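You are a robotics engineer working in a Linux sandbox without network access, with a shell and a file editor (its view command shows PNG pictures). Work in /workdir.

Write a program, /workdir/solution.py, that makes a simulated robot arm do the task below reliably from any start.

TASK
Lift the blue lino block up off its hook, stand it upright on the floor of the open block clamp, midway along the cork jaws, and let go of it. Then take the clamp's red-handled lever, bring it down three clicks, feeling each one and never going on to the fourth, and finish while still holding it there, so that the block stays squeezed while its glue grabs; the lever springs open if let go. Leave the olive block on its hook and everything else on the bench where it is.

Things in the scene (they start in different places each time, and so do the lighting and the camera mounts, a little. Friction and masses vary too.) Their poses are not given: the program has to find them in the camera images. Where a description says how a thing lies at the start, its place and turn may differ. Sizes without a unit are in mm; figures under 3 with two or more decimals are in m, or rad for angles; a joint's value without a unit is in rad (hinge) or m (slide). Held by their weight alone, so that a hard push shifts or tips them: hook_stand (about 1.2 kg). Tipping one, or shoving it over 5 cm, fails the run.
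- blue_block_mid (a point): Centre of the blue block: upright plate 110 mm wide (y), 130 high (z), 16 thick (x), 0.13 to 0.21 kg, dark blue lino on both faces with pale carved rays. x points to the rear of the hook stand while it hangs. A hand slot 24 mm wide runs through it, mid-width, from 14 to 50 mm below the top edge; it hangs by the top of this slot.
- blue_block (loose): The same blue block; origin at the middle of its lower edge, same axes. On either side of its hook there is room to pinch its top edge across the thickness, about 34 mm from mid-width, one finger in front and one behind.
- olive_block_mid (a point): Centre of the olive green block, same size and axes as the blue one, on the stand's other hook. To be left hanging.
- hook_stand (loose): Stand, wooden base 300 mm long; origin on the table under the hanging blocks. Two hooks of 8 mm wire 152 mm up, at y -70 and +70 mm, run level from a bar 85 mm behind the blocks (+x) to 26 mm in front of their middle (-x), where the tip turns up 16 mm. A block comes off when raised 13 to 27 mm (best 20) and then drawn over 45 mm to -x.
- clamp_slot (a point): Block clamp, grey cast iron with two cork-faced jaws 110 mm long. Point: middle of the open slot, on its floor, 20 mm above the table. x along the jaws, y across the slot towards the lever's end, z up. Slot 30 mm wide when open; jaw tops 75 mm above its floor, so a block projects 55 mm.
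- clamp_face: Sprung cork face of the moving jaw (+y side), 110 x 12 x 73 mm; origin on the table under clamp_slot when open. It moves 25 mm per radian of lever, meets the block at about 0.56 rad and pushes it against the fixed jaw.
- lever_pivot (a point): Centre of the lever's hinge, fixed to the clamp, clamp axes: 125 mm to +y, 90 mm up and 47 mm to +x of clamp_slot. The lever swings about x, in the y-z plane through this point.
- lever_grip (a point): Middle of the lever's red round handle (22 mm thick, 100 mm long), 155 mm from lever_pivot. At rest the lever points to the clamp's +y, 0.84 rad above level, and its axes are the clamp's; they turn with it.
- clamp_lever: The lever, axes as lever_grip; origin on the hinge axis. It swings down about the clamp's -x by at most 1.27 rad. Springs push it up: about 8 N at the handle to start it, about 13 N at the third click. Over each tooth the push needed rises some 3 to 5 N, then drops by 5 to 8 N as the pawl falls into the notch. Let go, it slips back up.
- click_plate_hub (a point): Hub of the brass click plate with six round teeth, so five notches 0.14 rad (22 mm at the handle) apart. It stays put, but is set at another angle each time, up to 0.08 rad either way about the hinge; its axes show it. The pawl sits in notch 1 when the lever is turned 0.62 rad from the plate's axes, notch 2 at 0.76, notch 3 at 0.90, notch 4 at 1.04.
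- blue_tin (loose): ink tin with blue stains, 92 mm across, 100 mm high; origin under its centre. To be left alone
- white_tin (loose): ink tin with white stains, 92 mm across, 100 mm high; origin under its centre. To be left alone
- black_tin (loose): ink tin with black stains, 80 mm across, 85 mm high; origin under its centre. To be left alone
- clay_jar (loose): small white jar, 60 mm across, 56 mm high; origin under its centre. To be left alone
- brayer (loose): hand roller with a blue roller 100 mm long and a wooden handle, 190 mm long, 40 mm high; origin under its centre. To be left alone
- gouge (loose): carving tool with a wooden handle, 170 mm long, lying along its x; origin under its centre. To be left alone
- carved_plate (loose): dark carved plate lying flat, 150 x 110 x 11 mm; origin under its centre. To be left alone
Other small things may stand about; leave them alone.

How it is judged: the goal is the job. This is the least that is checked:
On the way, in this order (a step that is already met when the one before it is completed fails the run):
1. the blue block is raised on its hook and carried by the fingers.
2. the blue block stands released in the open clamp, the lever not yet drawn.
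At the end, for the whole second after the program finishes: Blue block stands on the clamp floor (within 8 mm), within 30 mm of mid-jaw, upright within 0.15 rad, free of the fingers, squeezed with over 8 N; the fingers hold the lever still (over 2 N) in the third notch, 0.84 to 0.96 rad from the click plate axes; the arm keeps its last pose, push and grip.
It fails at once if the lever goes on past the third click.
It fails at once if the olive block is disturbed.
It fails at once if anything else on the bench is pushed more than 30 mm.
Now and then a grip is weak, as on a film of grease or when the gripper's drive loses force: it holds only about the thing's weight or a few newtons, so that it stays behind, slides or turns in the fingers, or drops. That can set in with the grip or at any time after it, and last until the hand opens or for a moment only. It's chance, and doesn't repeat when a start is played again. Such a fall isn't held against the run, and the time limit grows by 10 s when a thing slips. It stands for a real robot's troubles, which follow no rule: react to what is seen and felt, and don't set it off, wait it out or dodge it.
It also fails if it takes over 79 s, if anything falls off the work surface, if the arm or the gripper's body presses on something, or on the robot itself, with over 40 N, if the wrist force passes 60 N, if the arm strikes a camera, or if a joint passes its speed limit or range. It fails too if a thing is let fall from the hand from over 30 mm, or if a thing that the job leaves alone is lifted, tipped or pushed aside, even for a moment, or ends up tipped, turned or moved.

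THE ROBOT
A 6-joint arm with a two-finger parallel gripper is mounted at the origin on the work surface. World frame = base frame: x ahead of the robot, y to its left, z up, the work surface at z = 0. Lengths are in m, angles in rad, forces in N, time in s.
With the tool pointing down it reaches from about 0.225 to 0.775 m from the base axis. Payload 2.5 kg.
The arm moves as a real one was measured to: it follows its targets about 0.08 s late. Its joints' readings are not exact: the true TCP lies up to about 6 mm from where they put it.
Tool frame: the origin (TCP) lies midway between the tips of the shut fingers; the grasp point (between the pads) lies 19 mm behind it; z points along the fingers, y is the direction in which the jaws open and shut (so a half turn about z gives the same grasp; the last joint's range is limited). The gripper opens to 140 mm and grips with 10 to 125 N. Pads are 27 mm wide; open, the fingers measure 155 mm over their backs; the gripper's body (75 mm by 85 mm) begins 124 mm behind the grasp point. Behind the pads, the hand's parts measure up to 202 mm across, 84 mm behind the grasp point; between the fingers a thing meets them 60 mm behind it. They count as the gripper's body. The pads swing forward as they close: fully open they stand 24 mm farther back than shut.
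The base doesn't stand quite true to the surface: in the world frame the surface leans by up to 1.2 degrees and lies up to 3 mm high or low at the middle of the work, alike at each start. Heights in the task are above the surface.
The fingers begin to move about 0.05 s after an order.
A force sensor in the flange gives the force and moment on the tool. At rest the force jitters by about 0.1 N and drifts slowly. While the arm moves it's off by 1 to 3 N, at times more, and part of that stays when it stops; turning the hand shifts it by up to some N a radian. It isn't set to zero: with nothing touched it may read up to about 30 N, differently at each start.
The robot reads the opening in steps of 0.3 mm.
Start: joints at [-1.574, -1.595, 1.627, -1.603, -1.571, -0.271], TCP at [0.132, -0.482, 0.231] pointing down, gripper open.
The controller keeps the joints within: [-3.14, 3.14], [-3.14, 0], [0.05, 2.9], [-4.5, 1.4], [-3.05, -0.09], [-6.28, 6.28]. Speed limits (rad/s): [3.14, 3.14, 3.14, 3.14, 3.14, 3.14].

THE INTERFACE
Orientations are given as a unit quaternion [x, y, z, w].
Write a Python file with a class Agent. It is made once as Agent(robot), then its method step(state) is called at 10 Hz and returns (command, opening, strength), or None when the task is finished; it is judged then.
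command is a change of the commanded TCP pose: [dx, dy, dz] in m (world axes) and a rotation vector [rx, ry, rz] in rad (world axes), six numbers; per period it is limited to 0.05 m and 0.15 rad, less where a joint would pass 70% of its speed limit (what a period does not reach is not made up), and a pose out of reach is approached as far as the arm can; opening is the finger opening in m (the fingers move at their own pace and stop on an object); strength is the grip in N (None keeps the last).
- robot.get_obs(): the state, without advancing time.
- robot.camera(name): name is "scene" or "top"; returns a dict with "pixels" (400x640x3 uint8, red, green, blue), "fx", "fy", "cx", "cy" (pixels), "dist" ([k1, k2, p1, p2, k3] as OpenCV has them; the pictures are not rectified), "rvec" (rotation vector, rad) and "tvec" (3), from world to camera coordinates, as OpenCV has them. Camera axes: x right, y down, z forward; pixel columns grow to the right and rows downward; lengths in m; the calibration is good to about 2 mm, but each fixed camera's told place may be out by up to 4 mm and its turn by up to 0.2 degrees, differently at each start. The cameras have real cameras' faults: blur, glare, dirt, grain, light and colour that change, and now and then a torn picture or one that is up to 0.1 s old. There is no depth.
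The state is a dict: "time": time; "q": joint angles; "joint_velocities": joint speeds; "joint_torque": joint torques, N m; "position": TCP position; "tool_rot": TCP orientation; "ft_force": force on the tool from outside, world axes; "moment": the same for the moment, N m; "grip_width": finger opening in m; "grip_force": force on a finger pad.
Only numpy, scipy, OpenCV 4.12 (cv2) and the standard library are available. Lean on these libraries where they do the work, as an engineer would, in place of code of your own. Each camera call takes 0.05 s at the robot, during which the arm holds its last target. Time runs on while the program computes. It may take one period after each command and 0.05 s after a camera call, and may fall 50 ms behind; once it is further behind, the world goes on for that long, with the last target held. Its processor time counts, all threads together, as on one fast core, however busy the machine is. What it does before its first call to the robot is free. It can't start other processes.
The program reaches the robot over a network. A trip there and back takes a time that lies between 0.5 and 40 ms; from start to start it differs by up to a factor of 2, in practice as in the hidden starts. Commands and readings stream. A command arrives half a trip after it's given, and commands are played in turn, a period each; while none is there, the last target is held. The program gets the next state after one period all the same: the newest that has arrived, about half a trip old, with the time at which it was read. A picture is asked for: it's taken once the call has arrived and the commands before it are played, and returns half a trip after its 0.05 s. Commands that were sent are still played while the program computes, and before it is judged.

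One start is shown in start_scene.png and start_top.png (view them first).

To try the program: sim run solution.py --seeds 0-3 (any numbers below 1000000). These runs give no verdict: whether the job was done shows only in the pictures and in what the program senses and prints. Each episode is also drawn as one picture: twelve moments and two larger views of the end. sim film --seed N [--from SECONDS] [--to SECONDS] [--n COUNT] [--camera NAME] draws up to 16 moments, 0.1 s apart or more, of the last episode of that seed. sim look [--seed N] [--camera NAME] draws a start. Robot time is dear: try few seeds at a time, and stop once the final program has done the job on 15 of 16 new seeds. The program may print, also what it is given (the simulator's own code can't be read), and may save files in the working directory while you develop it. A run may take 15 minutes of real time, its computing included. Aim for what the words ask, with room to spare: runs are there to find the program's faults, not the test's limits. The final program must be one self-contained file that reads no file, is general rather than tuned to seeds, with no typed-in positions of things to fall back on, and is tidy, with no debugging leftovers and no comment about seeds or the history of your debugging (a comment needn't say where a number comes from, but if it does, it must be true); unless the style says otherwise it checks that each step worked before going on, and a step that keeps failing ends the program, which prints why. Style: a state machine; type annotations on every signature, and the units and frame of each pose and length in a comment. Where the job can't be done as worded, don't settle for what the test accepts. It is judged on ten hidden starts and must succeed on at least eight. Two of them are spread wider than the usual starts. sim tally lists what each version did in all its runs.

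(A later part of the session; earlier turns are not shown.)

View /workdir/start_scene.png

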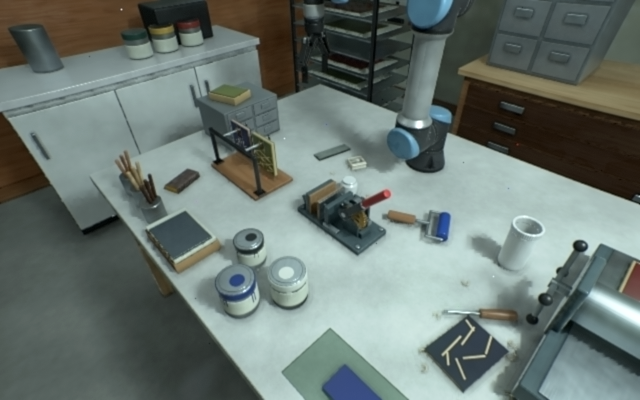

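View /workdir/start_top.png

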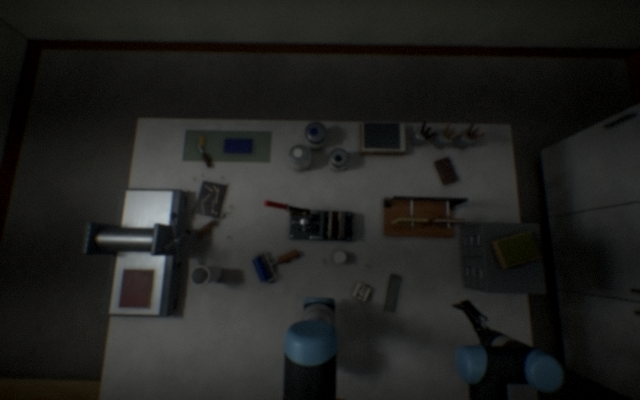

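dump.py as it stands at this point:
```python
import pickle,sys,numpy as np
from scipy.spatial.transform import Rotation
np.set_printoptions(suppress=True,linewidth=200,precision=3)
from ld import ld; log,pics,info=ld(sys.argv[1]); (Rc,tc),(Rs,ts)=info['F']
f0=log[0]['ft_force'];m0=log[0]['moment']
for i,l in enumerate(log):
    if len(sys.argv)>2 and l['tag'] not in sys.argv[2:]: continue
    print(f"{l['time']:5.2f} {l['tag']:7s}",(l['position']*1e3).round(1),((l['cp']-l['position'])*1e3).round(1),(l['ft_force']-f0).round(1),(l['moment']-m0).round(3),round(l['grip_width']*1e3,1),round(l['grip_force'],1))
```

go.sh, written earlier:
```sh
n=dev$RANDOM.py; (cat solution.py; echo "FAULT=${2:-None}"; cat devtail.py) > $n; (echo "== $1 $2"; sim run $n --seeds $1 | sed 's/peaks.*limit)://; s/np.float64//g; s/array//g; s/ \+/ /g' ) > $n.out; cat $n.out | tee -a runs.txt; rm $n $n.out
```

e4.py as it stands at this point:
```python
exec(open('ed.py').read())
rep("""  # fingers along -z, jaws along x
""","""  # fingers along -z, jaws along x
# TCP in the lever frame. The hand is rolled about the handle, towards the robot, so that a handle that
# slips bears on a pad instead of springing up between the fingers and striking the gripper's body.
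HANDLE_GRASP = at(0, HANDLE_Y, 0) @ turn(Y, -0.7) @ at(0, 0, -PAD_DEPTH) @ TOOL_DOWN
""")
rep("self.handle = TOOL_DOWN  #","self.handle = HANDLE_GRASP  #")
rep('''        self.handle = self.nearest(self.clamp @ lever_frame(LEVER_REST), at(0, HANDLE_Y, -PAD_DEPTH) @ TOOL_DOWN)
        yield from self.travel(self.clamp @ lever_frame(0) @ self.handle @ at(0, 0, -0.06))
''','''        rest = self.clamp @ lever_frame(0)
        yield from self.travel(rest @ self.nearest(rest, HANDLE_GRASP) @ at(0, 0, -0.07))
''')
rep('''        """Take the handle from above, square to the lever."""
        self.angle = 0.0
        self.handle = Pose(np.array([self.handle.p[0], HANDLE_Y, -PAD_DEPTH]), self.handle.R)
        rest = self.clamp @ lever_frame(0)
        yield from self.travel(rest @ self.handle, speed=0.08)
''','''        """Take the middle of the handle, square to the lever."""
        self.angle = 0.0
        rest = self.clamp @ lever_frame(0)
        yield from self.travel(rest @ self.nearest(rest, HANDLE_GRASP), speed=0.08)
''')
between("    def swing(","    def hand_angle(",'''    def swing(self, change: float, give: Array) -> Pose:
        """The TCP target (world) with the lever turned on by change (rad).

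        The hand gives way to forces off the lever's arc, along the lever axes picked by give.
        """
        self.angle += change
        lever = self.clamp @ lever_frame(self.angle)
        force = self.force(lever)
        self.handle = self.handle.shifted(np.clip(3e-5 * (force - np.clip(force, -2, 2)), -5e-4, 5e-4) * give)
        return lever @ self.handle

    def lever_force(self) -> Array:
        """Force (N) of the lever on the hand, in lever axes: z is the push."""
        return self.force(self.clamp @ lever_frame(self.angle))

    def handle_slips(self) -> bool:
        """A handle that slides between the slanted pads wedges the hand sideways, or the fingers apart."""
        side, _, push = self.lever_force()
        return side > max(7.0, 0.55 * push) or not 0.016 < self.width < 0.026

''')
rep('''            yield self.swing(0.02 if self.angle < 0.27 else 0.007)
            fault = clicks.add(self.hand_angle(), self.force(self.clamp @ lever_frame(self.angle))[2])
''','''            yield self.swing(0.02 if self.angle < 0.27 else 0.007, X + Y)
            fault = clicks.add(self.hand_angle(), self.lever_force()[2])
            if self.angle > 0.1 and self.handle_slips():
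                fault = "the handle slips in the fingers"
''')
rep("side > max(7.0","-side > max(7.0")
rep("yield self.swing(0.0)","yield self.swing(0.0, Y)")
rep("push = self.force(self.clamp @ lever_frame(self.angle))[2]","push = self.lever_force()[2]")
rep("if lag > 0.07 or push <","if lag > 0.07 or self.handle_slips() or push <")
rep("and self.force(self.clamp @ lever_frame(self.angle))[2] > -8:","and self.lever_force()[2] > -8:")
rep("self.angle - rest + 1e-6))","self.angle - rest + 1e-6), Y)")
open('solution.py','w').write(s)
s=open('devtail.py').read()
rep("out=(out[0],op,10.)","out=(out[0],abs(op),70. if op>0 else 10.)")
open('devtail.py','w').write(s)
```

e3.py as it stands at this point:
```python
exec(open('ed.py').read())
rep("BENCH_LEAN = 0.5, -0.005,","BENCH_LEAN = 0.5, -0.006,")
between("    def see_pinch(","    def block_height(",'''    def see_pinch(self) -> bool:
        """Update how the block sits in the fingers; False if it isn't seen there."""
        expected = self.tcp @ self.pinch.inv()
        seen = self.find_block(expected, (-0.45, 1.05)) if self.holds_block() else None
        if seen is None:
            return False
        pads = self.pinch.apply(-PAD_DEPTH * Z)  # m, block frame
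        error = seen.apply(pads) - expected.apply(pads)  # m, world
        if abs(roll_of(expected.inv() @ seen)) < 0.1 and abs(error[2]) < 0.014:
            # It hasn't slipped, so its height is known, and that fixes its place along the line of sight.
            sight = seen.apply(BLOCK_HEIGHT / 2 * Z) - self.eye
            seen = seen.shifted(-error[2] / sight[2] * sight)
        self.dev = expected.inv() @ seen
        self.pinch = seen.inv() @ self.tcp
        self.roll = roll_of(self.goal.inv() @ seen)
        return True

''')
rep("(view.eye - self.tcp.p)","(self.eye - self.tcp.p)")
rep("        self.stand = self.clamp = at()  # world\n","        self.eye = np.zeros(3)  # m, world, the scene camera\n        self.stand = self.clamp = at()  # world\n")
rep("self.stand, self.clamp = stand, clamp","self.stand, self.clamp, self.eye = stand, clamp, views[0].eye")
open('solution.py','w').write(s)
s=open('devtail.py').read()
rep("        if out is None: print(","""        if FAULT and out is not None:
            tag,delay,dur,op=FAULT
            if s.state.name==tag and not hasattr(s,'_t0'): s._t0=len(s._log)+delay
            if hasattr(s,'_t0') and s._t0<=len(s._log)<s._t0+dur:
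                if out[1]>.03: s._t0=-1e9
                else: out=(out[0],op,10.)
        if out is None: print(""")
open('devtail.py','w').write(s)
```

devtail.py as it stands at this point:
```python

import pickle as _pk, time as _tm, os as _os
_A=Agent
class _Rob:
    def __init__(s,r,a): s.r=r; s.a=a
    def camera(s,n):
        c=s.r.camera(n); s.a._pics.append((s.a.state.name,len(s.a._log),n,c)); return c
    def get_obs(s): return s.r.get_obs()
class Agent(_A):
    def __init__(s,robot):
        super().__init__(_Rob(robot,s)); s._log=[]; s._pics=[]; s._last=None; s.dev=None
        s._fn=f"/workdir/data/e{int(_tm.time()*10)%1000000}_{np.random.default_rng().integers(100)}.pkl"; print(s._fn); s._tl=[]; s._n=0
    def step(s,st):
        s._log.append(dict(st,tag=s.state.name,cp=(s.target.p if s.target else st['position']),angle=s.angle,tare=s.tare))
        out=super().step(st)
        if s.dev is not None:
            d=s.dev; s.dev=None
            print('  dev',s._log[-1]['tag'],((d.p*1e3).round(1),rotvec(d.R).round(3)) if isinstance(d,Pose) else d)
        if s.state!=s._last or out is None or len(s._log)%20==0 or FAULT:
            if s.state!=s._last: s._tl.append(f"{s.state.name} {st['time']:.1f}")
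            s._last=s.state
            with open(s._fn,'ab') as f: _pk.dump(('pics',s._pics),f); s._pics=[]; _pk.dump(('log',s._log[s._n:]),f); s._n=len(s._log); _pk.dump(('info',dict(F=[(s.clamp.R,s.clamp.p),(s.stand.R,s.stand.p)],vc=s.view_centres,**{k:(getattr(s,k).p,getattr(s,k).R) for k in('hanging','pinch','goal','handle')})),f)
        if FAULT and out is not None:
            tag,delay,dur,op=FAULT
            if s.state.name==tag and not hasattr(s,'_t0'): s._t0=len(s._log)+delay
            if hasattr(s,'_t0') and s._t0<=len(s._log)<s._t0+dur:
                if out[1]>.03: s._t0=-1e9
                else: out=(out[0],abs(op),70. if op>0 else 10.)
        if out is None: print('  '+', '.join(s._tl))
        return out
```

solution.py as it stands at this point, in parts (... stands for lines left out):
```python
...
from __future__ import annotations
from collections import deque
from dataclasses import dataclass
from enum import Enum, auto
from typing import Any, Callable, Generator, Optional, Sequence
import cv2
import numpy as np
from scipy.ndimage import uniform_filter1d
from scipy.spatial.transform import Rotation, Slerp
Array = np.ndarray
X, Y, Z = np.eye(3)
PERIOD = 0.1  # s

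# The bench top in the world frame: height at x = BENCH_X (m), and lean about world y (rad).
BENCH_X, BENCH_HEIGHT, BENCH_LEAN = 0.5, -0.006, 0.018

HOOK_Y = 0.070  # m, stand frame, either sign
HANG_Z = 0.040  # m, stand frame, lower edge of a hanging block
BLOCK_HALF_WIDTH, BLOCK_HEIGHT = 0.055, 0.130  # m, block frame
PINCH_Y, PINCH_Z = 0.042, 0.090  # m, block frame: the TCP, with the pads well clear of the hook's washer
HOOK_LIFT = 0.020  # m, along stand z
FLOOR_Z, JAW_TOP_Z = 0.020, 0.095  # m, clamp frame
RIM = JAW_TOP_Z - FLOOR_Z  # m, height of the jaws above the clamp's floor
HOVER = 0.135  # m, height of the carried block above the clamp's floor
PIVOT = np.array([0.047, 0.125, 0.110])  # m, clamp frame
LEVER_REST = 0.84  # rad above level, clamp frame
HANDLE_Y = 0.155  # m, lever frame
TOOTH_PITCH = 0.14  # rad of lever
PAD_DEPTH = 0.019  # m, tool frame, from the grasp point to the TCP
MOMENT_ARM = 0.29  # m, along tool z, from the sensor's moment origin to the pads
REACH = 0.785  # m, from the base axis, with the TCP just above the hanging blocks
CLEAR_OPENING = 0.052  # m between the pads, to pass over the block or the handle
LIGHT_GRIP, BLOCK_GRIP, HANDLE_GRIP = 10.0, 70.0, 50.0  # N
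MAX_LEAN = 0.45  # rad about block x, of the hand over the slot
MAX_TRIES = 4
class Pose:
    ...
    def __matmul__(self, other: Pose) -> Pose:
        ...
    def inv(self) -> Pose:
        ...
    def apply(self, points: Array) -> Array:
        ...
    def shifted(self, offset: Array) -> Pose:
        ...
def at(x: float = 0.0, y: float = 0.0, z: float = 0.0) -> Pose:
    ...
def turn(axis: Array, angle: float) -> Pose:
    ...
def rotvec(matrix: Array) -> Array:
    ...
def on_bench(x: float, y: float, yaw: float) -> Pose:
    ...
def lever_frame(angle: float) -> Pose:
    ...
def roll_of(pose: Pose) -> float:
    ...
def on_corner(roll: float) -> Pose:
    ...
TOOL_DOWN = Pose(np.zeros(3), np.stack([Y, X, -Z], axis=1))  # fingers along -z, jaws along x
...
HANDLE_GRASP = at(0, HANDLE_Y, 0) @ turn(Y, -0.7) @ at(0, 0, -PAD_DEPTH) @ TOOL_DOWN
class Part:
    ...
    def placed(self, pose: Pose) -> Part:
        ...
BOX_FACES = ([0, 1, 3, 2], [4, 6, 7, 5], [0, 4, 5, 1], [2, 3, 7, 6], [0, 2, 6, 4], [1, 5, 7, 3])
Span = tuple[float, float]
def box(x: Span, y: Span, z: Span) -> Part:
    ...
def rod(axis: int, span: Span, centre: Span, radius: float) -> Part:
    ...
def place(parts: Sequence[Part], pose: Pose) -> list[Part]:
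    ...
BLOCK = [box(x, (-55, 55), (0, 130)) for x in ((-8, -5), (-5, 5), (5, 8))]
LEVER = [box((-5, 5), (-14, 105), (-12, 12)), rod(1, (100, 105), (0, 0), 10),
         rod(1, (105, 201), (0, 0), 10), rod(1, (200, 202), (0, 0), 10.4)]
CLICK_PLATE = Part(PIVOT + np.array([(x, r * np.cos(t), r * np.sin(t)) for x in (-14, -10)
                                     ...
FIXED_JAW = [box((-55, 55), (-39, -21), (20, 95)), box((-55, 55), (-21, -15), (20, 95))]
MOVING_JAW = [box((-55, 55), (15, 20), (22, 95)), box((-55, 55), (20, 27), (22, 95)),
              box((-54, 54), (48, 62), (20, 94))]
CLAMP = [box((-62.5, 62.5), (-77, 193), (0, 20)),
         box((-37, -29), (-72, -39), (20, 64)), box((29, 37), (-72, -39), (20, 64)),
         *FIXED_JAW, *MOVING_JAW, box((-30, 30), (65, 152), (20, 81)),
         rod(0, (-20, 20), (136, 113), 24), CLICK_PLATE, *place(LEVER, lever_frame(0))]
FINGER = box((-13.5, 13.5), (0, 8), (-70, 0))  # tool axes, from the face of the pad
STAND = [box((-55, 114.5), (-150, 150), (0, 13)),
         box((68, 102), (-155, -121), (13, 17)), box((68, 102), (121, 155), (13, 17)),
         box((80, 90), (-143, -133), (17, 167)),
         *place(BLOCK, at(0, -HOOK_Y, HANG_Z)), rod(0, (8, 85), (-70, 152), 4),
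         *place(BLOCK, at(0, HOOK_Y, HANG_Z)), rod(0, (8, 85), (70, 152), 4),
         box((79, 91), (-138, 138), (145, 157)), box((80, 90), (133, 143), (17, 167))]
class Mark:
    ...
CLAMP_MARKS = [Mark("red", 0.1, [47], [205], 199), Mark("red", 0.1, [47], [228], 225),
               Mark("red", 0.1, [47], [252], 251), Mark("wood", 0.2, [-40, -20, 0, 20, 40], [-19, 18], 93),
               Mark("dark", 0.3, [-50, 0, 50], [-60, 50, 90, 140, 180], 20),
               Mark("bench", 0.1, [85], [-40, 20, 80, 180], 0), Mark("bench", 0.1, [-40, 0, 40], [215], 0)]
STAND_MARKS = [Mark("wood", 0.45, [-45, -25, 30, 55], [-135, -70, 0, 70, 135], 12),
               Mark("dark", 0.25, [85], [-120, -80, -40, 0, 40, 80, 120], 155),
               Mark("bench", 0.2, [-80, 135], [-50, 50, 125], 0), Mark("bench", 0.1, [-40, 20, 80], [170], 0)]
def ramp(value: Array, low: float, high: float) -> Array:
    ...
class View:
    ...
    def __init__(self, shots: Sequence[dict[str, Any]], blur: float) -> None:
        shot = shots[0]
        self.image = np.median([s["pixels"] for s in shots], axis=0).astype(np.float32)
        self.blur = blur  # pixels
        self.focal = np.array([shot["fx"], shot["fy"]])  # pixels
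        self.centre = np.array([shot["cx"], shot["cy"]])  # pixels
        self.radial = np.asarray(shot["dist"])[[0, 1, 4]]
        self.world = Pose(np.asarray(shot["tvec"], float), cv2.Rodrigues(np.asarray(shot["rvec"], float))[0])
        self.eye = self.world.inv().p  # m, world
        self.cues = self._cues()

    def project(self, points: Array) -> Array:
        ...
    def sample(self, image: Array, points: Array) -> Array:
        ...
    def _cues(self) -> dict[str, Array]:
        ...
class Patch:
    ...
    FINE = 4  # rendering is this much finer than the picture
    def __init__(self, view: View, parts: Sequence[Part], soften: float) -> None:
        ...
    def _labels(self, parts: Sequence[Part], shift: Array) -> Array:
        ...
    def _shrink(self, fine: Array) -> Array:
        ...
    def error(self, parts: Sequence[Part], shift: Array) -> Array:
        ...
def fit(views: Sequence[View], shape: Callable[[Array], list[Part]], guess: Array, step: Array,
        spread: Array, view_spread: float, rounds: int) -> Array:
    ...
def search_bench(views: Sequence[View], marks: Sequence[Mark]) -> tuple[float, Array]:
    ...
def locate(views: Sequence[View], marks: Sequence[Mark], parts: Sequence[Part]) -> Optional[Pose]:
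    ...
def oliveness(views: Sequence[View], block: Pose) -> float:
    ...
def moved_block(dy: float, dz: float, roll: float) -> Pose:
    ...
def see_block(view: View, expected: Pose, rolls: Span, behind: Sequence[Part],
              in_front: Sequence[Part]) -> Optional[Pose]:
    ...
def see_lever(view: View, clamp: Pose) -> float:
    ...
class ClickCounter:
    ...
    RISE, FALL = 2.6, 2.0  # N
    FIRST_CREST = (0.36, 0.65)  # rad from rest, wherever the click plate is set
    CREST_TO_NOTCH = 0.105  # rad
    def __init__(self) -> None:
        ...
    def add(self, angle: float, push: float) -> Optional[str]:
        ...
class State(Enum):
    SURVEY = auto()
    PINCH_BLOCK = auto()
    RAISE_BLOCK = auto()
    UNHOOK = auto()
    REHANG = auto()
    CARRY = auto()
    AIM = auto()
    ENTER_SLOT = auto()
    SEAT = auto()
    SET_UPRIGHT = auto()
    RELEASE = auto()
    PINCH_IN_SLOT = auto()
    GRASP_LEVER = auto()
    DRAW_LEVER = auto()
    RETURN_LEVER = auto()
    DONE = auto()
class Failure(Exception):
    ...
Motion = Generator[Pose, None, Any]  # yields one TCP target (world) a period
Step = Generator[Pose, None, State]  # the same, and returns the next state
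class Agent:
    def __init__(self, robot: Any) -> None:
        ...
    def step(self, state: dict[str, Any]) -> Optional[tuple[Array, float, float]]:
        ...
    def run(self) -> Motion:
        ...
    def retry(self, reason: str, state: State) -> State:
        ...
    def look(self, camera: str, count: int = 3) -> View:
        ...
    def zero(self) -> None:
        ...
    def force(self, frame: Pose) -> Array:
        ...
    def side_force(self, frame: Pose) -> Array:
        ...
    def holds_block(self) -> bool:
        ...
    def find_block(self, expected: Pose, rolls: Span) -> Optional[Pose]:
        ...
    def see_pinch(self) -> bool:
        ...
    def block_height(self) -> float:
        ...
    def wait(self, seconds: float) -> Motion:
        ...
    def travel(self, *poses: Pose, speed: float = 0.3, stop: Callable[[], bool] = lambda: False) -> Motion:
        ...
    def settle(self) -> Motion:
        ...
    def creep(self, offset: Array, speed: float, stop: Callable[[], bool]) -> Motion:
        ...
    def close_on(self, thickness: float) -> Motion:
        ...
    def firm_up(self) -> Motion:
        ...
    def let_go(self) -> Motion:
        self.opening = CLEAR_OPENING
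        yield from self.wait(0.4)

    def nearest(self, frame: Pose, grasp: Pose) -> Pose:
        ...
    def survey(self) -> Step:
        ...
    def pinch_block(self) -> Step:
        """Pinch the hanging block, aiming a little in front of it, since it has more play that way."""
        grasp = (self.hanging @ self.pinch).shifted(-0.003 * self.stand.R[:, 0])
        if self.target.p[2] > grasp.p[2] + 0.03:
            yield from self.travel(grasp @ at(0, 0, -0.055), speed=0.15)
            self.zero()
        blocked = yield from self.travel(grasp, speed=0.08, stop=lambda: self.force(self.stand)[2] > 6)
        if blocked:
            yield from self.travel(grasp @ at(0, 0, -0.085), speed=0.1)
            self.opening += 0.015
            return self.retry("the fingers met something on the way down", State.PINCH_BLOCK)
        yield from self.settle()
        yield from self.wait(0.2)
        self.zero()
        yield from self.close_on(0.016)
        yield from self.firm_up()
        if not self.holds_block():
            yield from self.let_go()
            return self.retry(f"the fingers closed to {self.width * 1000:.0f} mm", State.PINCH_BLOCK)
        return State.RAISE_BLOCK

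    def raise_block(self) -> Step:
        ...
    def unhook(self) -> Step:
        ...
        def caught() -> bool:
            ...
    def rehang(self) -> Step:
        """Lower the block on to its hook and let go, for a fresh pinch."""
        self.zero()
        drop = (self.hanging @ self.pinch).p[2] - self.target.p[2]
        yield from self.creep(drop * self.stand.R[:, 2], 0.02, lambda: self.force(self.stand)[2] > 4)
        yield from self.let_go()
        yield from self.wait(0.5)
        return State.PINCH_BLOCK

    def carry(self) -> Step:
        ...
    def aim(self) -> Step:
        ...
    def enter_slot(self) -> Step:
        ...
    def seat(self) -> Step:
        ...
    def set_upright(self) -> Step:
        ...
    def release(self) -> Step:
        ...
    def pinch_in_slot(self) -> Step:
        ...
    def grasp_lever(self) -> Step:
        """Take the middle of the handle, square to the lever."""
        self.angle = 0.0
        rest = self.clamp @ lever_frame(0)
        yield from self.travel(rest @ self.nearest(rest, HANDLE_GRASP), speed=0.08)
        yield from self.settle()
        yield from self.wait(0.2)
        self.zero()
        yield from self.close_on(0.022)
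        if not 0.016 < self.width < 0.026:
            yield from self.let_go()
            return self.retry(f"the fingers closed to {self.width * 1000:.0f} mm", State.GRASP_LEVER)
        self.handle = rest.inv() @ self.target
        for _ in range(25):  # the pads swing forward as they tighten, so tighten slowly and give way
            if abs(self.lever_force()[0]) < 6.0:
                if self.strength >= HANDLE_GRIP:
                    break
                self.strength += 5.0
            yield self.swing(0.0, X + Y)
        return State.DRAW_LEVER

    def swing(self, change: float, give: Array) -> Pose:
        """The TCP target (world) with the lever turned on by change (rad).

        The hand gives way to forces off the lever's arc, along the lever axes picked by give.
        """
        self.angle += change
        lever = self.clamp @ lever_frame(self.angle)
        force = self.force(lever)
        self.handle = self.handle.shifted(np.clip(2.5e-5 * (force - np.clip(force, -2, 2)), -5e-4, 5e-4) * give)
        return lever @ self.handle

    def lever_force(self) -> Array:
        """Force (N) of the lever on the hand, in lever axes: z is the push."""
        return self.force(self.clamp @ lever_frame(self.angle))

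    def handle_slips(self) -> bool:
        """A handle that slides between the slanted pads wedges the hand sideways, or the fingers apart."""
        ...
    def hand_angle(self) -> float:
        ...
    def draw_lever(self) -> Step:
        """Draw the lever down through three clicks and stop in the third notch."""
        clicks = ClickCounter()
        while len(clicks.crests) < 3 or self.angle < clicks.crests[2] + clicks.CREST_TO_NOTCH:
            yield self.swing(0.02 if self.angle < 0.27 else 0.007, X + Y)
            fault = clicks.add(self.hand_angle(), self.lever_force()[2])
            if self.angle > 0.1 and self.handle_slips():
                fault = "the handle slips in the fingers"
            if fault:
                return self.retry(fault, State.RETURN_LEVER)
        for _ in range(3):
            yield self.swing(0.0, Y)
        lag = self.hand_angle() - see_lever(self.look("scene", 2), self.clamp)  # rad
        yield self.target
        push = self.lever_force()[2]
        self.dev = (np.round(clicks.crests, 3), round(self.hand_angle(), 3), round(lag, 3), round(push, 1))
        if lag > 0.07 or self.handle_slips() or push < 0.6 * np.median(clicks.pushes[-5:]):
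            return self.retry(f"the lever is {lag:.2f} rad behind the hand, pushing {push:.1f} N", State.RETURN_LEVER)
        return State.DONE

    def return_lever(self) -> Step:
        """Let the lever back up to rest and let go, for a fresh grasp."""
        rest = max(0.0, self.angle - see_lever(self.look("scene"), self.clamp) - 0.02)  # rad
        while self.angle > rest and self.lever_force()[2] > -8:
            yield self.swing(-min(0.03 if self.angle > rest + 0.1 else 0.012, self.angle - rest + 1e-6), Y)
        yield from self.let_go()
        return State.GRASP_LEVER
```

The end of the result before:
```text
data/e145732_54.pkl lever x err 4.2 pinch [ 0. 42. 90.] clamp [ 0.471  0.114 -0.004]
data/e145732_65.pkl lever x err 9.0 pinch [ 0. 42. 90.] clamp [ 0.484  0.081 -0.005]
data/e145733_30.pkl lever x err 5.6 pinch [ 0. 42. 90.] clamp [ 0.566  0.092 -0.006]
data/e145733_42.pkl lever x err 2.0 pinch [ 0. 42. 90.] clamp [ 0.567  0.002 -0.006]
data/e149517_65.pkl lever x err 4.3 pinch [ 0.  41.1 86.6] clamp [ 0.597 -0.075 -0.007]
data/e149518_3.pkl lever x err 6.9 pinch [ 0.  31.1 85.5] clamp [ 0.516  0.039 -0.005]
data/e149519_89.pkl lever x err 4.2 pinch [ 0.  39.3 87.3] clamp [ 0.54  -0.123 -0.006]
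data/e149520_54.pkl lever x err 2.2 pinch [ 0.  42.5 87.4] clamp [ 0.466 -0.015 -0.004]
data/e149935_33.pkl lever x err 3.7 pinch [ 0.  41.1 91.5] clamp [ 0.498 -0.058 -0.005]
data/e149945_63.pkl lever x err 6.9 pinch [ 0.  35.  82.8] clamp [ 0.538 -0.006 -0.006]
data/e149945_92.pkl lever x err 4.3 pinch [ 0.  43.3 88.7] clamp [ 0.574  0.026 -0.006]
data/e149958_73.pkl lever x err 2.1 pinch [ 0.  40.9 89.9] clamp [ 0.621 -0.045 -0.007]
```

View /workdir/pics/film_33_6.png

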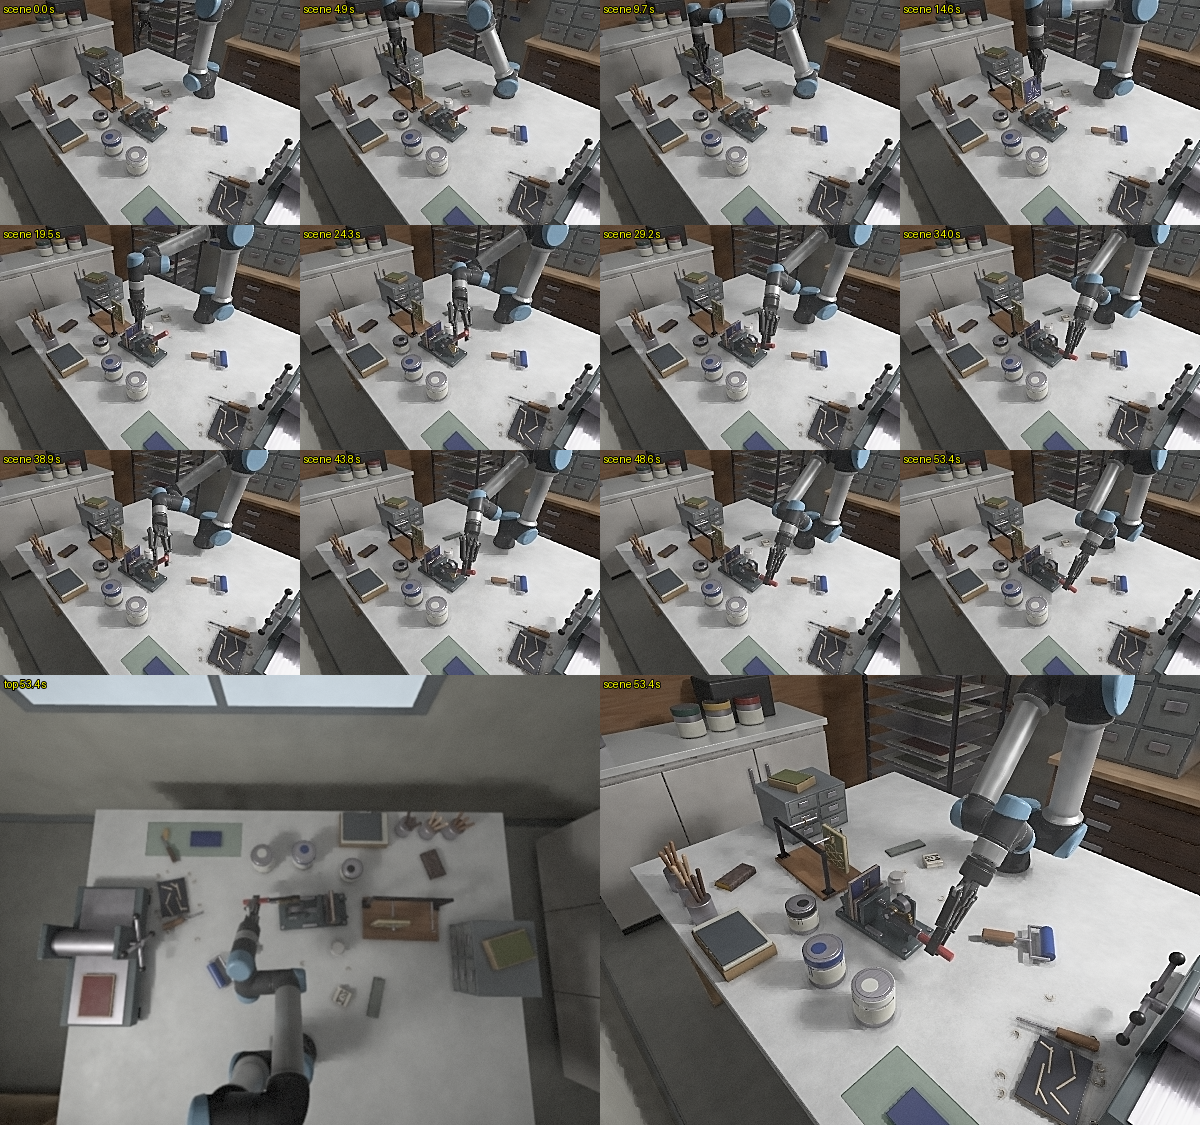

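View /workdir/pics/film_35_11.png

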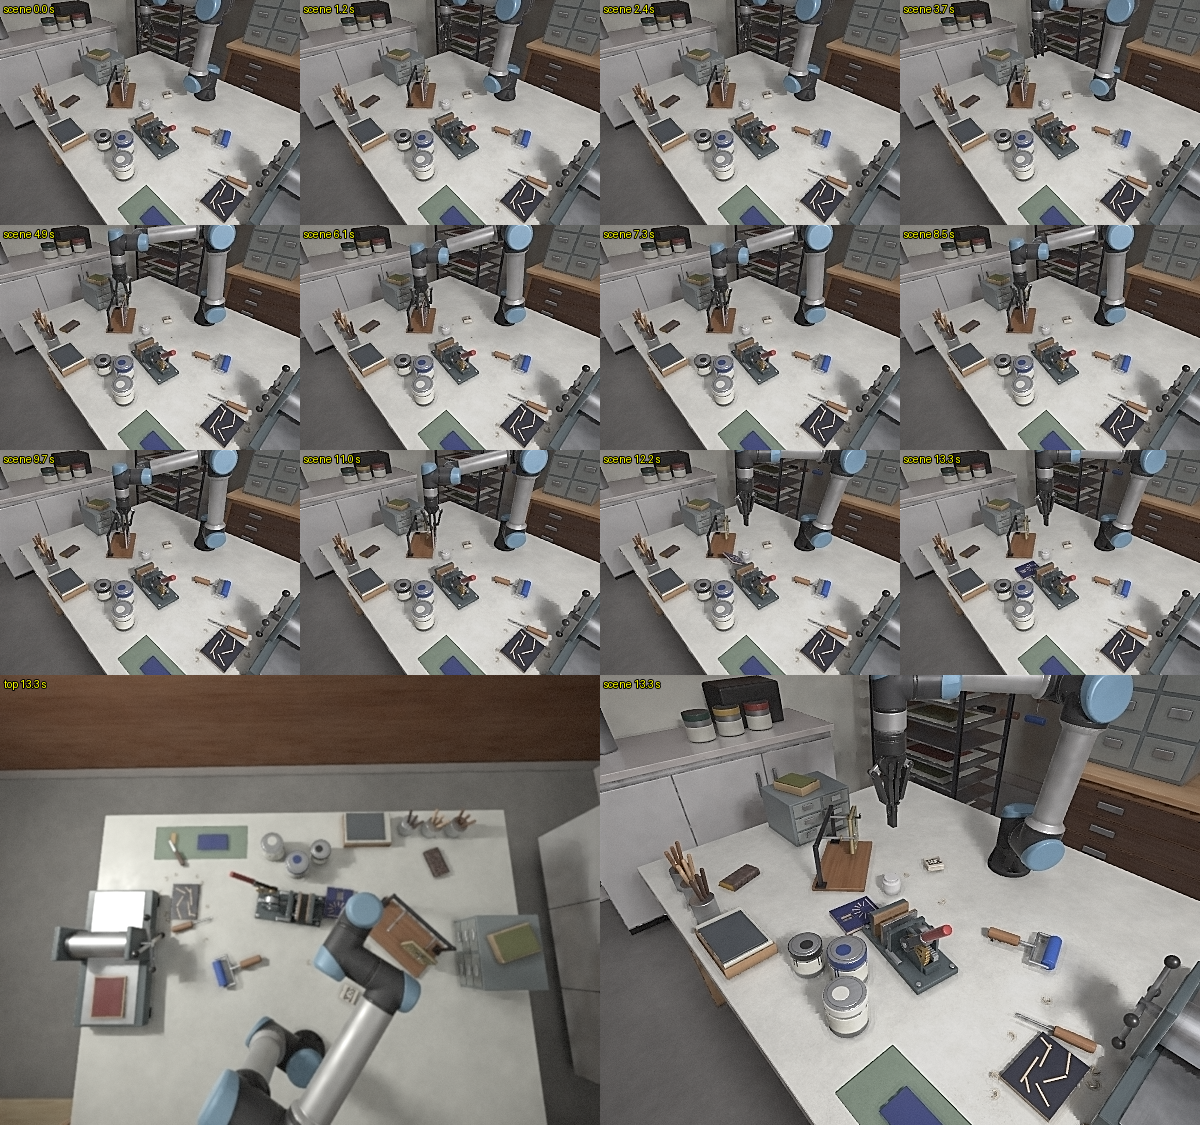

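```bash
cd /workdir; cat > e6.py <<'E'
exec(open('ed.py').read())
rep("""
HOOK_Y =""","""# What the arm reads when it touches a point, less where the cameras put that point (m, world, on average).
HAND_EYE = np.array([0.0045, 0.0015, 0.0])

HOOK_Y =""")
rep("""        self.world = Pose(np.asarray(shot["tvec"], float), cv2.Rodrigues(np.asarray(shot["rvec"], float))[0])
""","""        told = Pose(np.asarray(shot["tvec"], float), Rotation.from_rotvec(shot["rvec"]).as_matrix())
        self.world = told @ at(*-HAND_EYE)  # the world in the camera's frame
""")
rep("PINCH_Y, PINCH_Z = 0.042","PINCH_Y, PINCH_Z = 0.043")
rep("shifted(-0.003 * self.stand","shifted(-0.002 * self.stand")
between("    def swing(","    def lever_force(",'''    def swing(self, change: float, side_slack: float = 2.0) -> Pose:
        """The TCP target (world) with the lever turned on by change (rad).

        The hand gives way to forces off the lever's arc: along the lever, and sideways beyond side_slack (N).
        """
        self.angle += change
        force, slack = self.lever_force(), np.array([side_slack, 2.0, np.inf])
        self.handle = self.handle.shifted(np.clip(2.5e-5 * (force - np.clip(force, -slack, slack)), -6e-4, 6e-4))
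        return self.clamp @ lever_frame(self.angle) @ self.handle

''')
s=s.replace("swing(0.0, X + Y)","swing(0.0)").replace("0.007, X + Y)","0.007)").replace("swing(0.0, Y)","swing(0.0, side_slack=20.0)")
between("    def return_lever(","        yield from self.let_go()\n        return State.GRASP_LEVER",'''    def return_lever(self) -> Step:
        """Let the lever back up to rest and let go, for a fresh grasp."""
        self.opening = self.width  # fingers that were forced apart must not snap shut again
        yield self.target
        rest = max(0.0, self.angle - see_lever(self.look("scene", 2), self.clamp) - 0.02)  # rad
        while self.angle > rest + 0.001 and self.lever_force()[2] > -8:
            self.opening = max(self.opening, self.width - 0.001)
            yield self.swing(-min(0.03 if self.angle > rest + 0.1 else 0.012, self.angle - rest), side_slack=20.0)
''')
rep("self.opening = CLEAR_OPENING\n        yield from self.wait(0.4)","self.opening = max(CLEAR_OPENING, self.width + 0.01)\n        yield from self.wait(0.4)")
open('solution.py','w').write(s)
s=open('devtail.py').read()
rep("if out[1]>.03:","if out[1]>.05:")
open('devtail.py','w').write(s)
E
python3 e6.py; bash go.sh 7-7 "('DRAW_LEVER',60,3,.045)" & bash go.sh 11-11 "('CARRY',8,6,.01585)" & bash go.sh 5-5 "('CARRY',8,999,.01585)"; wait
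```

```text
== 5-5 ('CARRY',8,999,.01585)
seed 5: ran (39.58 s, 3.31 s of it while the program computed)
 {'wrist_N': 24.99, 'joint_speed': 0.44}
 printed:
 /workdir/data/e155434_7.pkl
 dev RAISE_BLOCK ((2.58), (0.122))
 dev AIM (([-0. , 15.6, -1.6]), ([0.152, 0. , 0. ]))
 dev seat -9.0
 dev SEAT (([ 0. , -18.5, 10. ]), ([-0.152, -0. , -0. ]))
 dev RELEASE (([ 0., -16., 5.]), ([-0.008, -0. , -0. ]))
 Done: the block is clamped and the lever is held in the third notch.
 dev DRAW_LEVER (([0.542, 0.682, 0.822]), 0.932, 0.017, (16.0))
 SURVEY 0.0, PINCH_BLOCK 4.4, RAISE_BLOCK 7.4, UNHOOK 8.7, CARRY 10.7, AIM 13.3, ENTER_SLOT 13.9, SEAT 16.8, RELEASE 20.1, GRASP_LEVER 23.8, DRAW_LEVER 27.0, DONE 38.3
seed 5 drawn, picture: /workdir/pics/film_36_5.png
1 run
== 11-11 ('CARRY',8,6,.01585)
seed 11: ran (38.68 s, 3.38 s of it while the program computed)
 {'wrist_N': 26.41, 'joint_speed': 0.52}
 printed:
 /workdir/data/e155433_25.pkl
 dev RAISE_BLOCK ((3.03), (0.093))
 dev AIM (([-8.8, 15.3, -3.3]), ([ 0.083, 0. , -0. ]))
 dev seat 0.1
 dev SEAT (([ 2.9, -1.9, 0.6]), ([-0.015, 0. , -0. ]))
 dev RELEASE (([ 0. , 0.1, -0.8]), ([-0.007, -0. , -0. ]))
 Done: the block is clamped and the lever is held in the third notch.
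 dev DRAW_LEVER (([0.526, 0.666, 0.805]), 0.916, 0.011, (16.9))
 SURVEY 0.0, PINCH_BLOCK 4.5, RAISE_BLOCK 7.5, UNHOOK 8.8, CARRY 10.8, AIM 13.4, ENTER_SLOT 14.0, SEAT 16.9, RELEASE 19.4, GRASP_LEVER 23.0, DRAW_LEVER 26.3, DONE 37.4
seed 11 drawn, picture: /workdir/pics/film_37_11.png
1 run
== 7-7 ('DRAW_LEVER',60,3,.045)
seed 7: ran (51.43 s, 3.72 s of it while the program computed)
 {'wrist_N': 23.72, 'joint_speed': 0.4}
 printed:
 /workdir/data/e155433_10.pkl
 dev RAISE_BLOCK ((2.86), (0.084))
 dev AIM (([-5.6, 6.7, 0.1]), ([-0.005, 0. , -0. ]))
 dev seat 1.4
 dev SEAT (([ 2. , -0.7, -0.4]), ([ 0.012, -0. , 0. ]))
 dev RELEASE (([ 0. , -0.6, -1. ]), ([-0.006, -0. , -0. ]))
 DRAW_LEVER: the handle slips in the fingers; going to RETURN_LEVER.
 Done: the block is clamped and the lever is held in the third notch.
 dev DRAW_LEVER (([0.497, 0.636, 0.776]), 0.881, 0.016, (16.2))
 SURVEY 0.0, PINCH_BLOCK 5.3, RAISE_BLOCK 8.3, UNHOOK 9.6, CARRY 11.6, AIM 14.1, ENTER_SLOT 14.7, SEAT 17.7, RELEASE 20.1, GRASP_LEVER 24.0, DRAW_LEVER 27.6, RETURN_LEVER 33.7, GRASP_LEVER 36.5, DRAW_LEVER 39.5, DONE 50.1
seed 7 drawn, picture: /workdir/pics/film_38_7.png
1 run
```

```bash
cd /workdir; bash go.sh 8-8 "('CARRY',8,999,.01592)" & bash go.sh 9-9 "('CARRY',8,10,.01592)" & bash go.sh 10-10 "('ENTER_SLOT',15,2,.0161)" & bash go.sh 12-12 "('ENTER_SLOT',6,999,.01593)"; wait; python3 sb.py $(ls -t data/e*|head -4)
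```

View /workdir/pics/b.png

```text
== 8-8 ('CARRY',8,999,.01592)
seed 8: ran (41.4 s, 3.38 s of it while the program computed)
 {'wrist_N': 23.82, 'joint_speed': 0.48}
 printed:
 /workdir/data/e156125_87.pkl
 dev RAISE_BLOCK ((2.02), (0.057))
 dev AIM (([ 0. , 95.8, 3.1]), ([ 0.772, -0. , 0. ]))
 dev seat 3.7
 The block has turned by 0.76 rad in the fingers; setting it upright.
 dev SEAT (([ 0.8, -2. , 1.4]), ([-0.008, 0. , -0. ]))
 dev RELEASE (([0. , 6.4, 0.9]), ([-0.016, 0. , -0. ]))
 Done: the block is clamped and the lever is held in the third notch.
 dev DRAW_LEVER (([0.478, 0.611, 0.75 ]), 0.861, 0.021, (13.3))
 SURVEY 0.0, PINCH_BLOCK 4.7, RAISE_BLOCK 7.8, UNHOOK 9.1, CARRY 11.1, AIM 13.2, ENTER_SLOT 13.8, SEAT 17.3, SET_UPRIGHT 19.5, RELEASE 23.3, GRASP_LEVER 26.7, DRAW_LEVER 29.8, DONE 40.1
seed 8 drawn, picture: /workdir/pics/film_41_8.png
1 run
== 9-9 ('CARRY',8,10,.01592)
seed 9: ran (42.9 s, 3.35 s of it while the program computed)
 {'wrist_N': 22.32, 'joint_speed': 0.47}
 printed:
 /workdir/data/e156125_15.pkl
 dev RAISE_BLOCK ((3.02), (0.074))
 dev AIM (([ 0. , 77.1, -16.8]), ([0.619, 0. , 0. ]))
 dev seat 0.1
 The block has turned by 0.63 rad in the fingers; setting it upright.
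 dev SEAT (([-3.1, 0.3, 0.3]), ([ 0.011, -0. , 0. ]))
 dev RELEASE (([ 0. , 14.9, -1.9]), ([-0.001, -0. , -0. ]))
 Done: the block is clamped and the lever is held in the third notch.
 dev DRAW_LEVER (([0.533, 0.68 , 0.819]), 0.931, 0.036, (12.9))
 SURVEY 0.0, PINCH_BLOCK 4.5, RAISE_BLOCK 7.5, UNHOOK 8.8, CARRY 10.8, AIM 13.0, ENTER_SLOT 13.6, SEAT 16.8, SET_UPRIGHT 19.3, RELEASE 22.8, GRASP_LEVER 26.2, DRAW_LEVER 30.3, DONE 41.6
seed 9 drawn, picture: /workdir/pics/film_39_9.png
1 run
== 12-12 ('ENTER_SLOT',6,999,.01593)
seed 12: ran (54.99 s, 4.44 s of it while the program computed)
 {'wrist_N': 20.42, 'joint_speed': 0.67}
 printed:
 /workdir/data/e156125_60.pkl
 dev RAISE_BLOCK ((3.29), (0.077))
 dev AIM (([ 2. , -2.5, -0. ]), ([ 0.002, -0. , -0. ]))
 dev seat 47.8
 The block has turned by 0.57 rad in the fingers; setting it upright.
 dev SEAT (([ 0. , 72.9, -14.2]), ([ 0.572, -0. , 0. ]))
 RELEASE: the block stands 56 mm off mid-jaw, -5 mm up, turned by -0.58 rad; going to PINCH_IN_SLOT.
 dev RELEASE (([-0. , 55.9, -4.6]), ([-0.576, -0. , -0. ]))
 dev AIM (([-0. , 42. , 21.6]), ([0.355, 0. , 0. ]))
 dev seat -0.9
 The block has turned by 0.21 rad in the fingers; setting it upright.
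 dev SEAT (([ 2. , -6.2, 1.3]), ([-0.015, -0. , 0. ]))
 dev RELEASE (([-0. , -0.3, -1.1]), ([-0.014, -0. , -0. ]))
 Done: the block is clamped and the lever is held in the third notch.
 dev DRAW_LEVER (([0.492, 0.631, 0.77 ]), 0.881, 0.051, (12.3))
 SURVEY 0.0, PINCH_BLOCK 4.6, RAISE_BLOCK 7.6, UNHOOK 8.9, CARRY 10.9, AIM 13.1, ENTER_SLOT 13.7, SEAT 16.6, SET_UPRIGHT 17.3, RELEASE 20.4, PINCH_IN_SLOT 21.7, AIM 26.4, ENTER_SLOT 28.1, SEAT 32.0, SET_UPRIGHT 34.6, RELEASE 36.3, GRASP_LEVER 39.6, DRAW_LEVER 43.1, DONE 53.7
seed 12 drawn, picture: /workdir/pics/film_42_12.png
1 run
== 10-10 ('ENTER_SLOT',15,2,.0161)
seed 10: ran (55.63 s, 4.48 s of it while the program computed)
 {'wrist_N': 23.1, 'joint_speed': 0.33}
 printed:
 /workdir/data/e156125_85.pkl
 dev RAISE_BLOCK ((1.56), (0.086))
 dev AIM (([-1.6, -2.2, -0.2]), ([ 0.005, -0. , -0. ]))
 ENTER_SLOT: the block fell; going to RELEASE.
 RELEASE: the block stands 27 mm off mid-jaw, 0 mm up, turned by 0.01 rad; going to PINCH_IN_SLOT.
 dev RELEASE (([-0. , 27.2, 0.2]), ([ 0.006, -0. , -0. ]))
 AIM: the block fell; going to RELEASE.
 RELEASE: the block stands 25 mm off mid-jaw, 3 mm up, turned by -0.02 rad; going to PINCH_IN_SLOT.
 dev RELEASE (([-0. , 25.3, 2.6]), ([-0.017, -0. , 0. ]))
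 dev AIM (([-0.7, 3.8, -0.6]), ([ 0.02, -0. , 0. ]))
 dev seat 1.6
 dev SEAT (([ 0.4, -1.6, 0. ]), ([ 0.001, 0. , -0. ]))
 dev RELEASE (([-0. , -2.7, 1.9]), ([-0.017, -0. , 0. ]))
 Done: the block is clamped and the lever is held in the third notch.
 dev DRAW_LEVER (([0.56 , 0.7 , 0.839]), 0.944, 0.019, (14.7))
 SURVEY 0.0, PINCH_BLOCK 4.7, RAISE_BLOCK 7.7, UNHOOK 9.0, CARRY 11.0, AIM 13.3, ENTER_SLOT 13.9, RELEASE 16.4, PINCH_IN_SLOT 17.4, AIM 22.0, RELEASE 23.4, PINCH_IN_SLOT 24.4, AIM 28.8, ENTER_SLOT 30.2, SEAT 33.1, RELEASE 35.5, GRASP_LEVER 39.3, DRAW_LEVER 42.8, DONE 54.3
seed 10 drawn, picture: /workdir/pics/film_40_10.png
1 run
```

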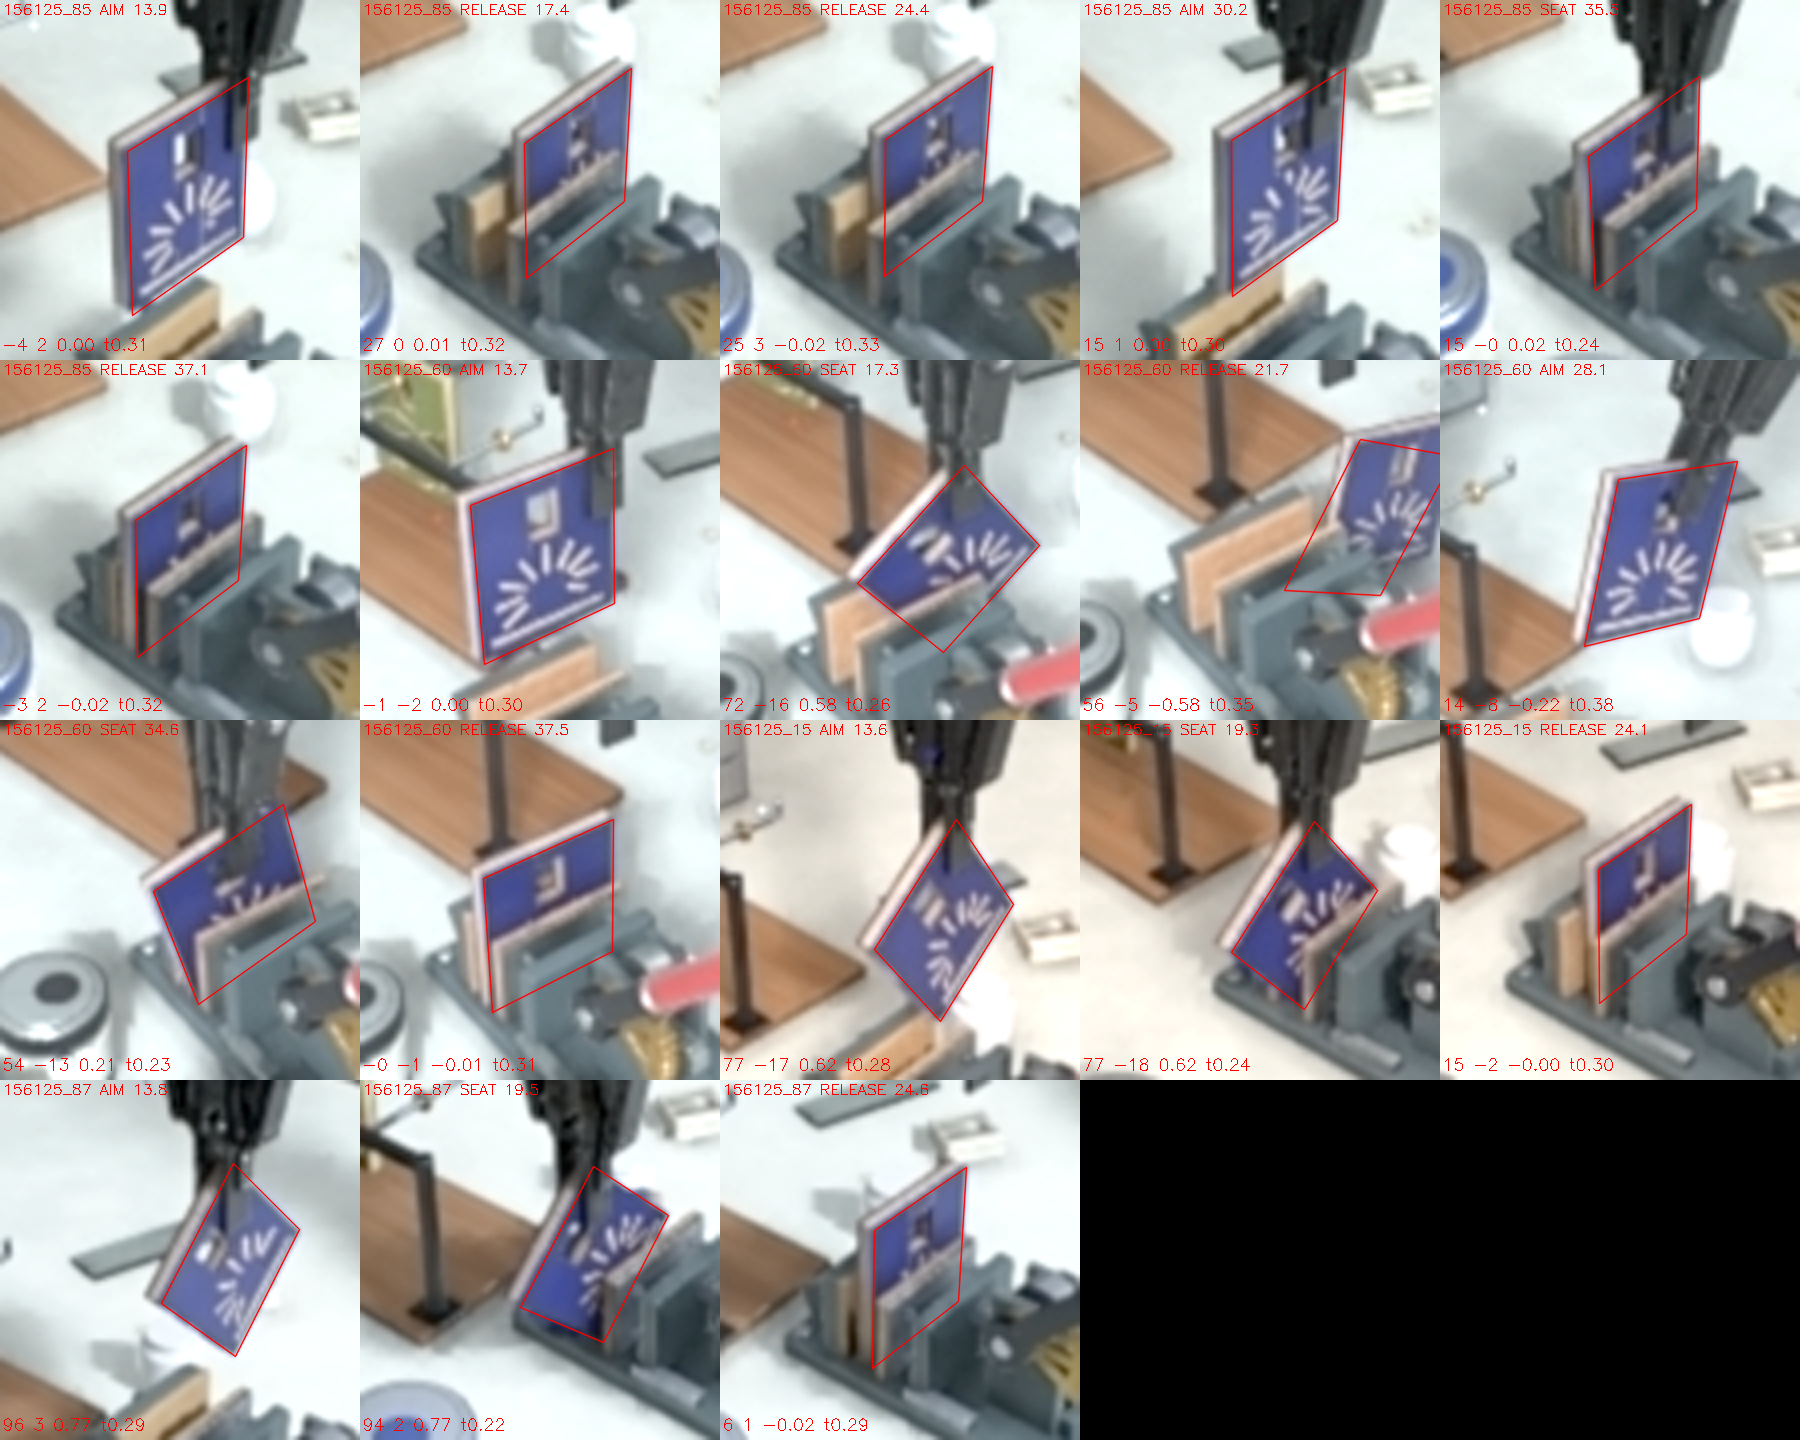

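```bash
cd /workdir; python3 dump.py data/e156125_85.pkl PINCH_IN_SLOT AIM | tr -s ' ' | awk '$1>20.6 && $1<23.6'
```

```text
20.66 PINCH_IN_SLOT [524.6 22.6 103.9] [0. 0. 0.] [ 0.1 -1.7 0.7] [-0.734 -0.232 0.625] 52.0 0.0
20.76 PINCH_IN_SLOT [524.6 22.6 103.9] [ 0. -0. -0.] [ 0. -2.1 0.3] [-0.73 -0.231 0.632] 52.0 0.0
20.86 PINCH_IN_SLOT [524.6 22.6 103.9] [ 0. 0. -0.] [ 0.2 -1.8 0.6] [-0.728 -0.23 0.633] 52.0 0.0
20.96 PINCH_IN_SLOT [524.6 22.6 103.9] [ 0. 0. -0.] [ 0.4 -2. 0.6] [-0.735 -0.232 0.628] 49.8 0.0
21.06 PINCH_IN_SLOT [524.6 22.6 103.9] [ 0. 0. -0.] [ 0.3 -1.8 0.7] [-0.734 -0.231 0.628] 44.8 0.0
21.16 PINCH_IN_SLOT [524.6 22.6 103.9] [-0. 0. -0.] [ 0.3 -2.1 0.7] [-0.727 -0.237 0.629] 39.8 0.0
21.26 PINCH_IN_SLOT [524.6 22.6 103.9] [-0. 0. -0.] [ 0.1 -2.1 0.7] [-0.731 -0.233 0.628] 34.7 0.0
21.36 PINCH_IN_SLOT [524.6 22.6 103.9] [ 0. 0. -0.] [ 0.1 -1.9 0.8] [-0.729 -0.229 0.633] 29.7 0.0
21.46 PINCH_IN_SLOT [524.6 22.6 103.9] [ 0. 0. -0.] [ 0.3 -1.9 0.6] [-0.726 -0.23 0.631] 24.7 0.0
21.56 PINCH_IN_SLOT [524.6 22.6 103.9] [ 0. -0. -0.] [ 0.3 -1.8 0.8] [-0.728 -0.231 0.624] 19.7 0.0
21.66 PINCH_IN_SLOT [524.6 22.7 103.9] [-0. -0.1 -0. ] [ 1.6 -1.5 -0.2] [-0.595 -0.635 0.57 ] 15.8 10.6
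21.76 PINCH_IN_SLOT [524.7 22.5 104.1] [-0.1 0.1 -0.2] [ 0.3 -2.7 2.2] [-0.796 -0.111 0.642] 14.5 68.0
21.86 PINCH_IN_SLOT [524.7 22.6 104. ] [-0.1 0. -0.1] [ 0.5 -2.5 2. ] [-0.727 -0.174 0.666] 14.5 68.6
21.96 PINCH_IN_SLOT [524.5 22.6 103.9] [ 0. 0. -0.] [ 0.4 -2.6 0.3] [-0.754 -0.19 0.648] 15.8 7.7
22.06 AIM [524.4 22.6 104.2] [ 0.2 -0. 3.7] [ 0.7 -2.3 -0.7] [-0.779 -0.248 0.633] 15.8 4.7
22.16 AIM [524.4 22.6 107.8] [ 0.2 -0. 8.1] [ 0.8 -3. -1.3] [-0.745 -0.256 0.651] 15.8 4.3
22.26 AIM [524.4 22.6 115.5] [ 0.2 -0. 12.4] [ 1. -2.5 -1.4] [-0.744 -0.257 0.641] 15.8 3.5
22.36 AIM [524.6 22.6 126.8] [ 0. -0. 13.1] [ 0.8 -1.8 0.5] [-0.723 -0.246 0.649] 15.8 3.9
22.46 AIM [524.6 22.6 138.8] [-0. 0. 13.1] [ 0.7 -2.9 -0.9] [-0.729 -0.249 0.634] 15.8 4.5
22.56 AIM [524.6 22.6 150.8] [-0. 0. 13.1] [ 0.9 -2.8 -2.2] [-0.7 -0.248 0.664] 15.3 4.1
22.66 AIM [524.6 22.6 162.9] [-0. 0. 13.] [ 0.9 -2.4 -0.9] [-0.69 -0.257 0.622] 0.0 0.0
22.76 AIM [524.6 22.6 174.9] [-0.1 0. 13. ] [ 1.5 -2. -0. ] [-0.7 -0.245 0.631] 0.0 0.0
22.86 AIM [524.7 22.6 186.8] [-0.1 0. 12.2] [-0.8 -1.7 0.2] [-0.706 -0.249 0.619] 0.0 0.0
22.96 AIM [524.7 22.6 197.7] [-0.1 0. 8.3] [ 0.6 -2. -0. ] [-0.692 -0.26 0.625] 0.0 0.0
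23.06 AIM [524.7 22.6 205.1] [-0.2 0. 3.9] [ 0.9 -2.1 1.2] [-0.702 -0.241 0.632] 0.0 0.0
23.16 AIM [524.7 22.6 208.6] [-0.1 0. 0.5] [ 0.8 -2.3 0.2] [-0.694 -0.24 0.65 ] 0.0 0.0
23.26 AIM [524.6 22.6 209.1] [-0.1 0. -0.1] [ 0.9 -2.3 -0.7] [-0.686 -0.243 0.648] 0.0 0.0
23.36 AIM [524.6 22.6 209.1] [ 0. -0. -0.] [ 0.5 -2.3 -0.6] [-0.688 -0.251 0.649] 0.0 0.0
```

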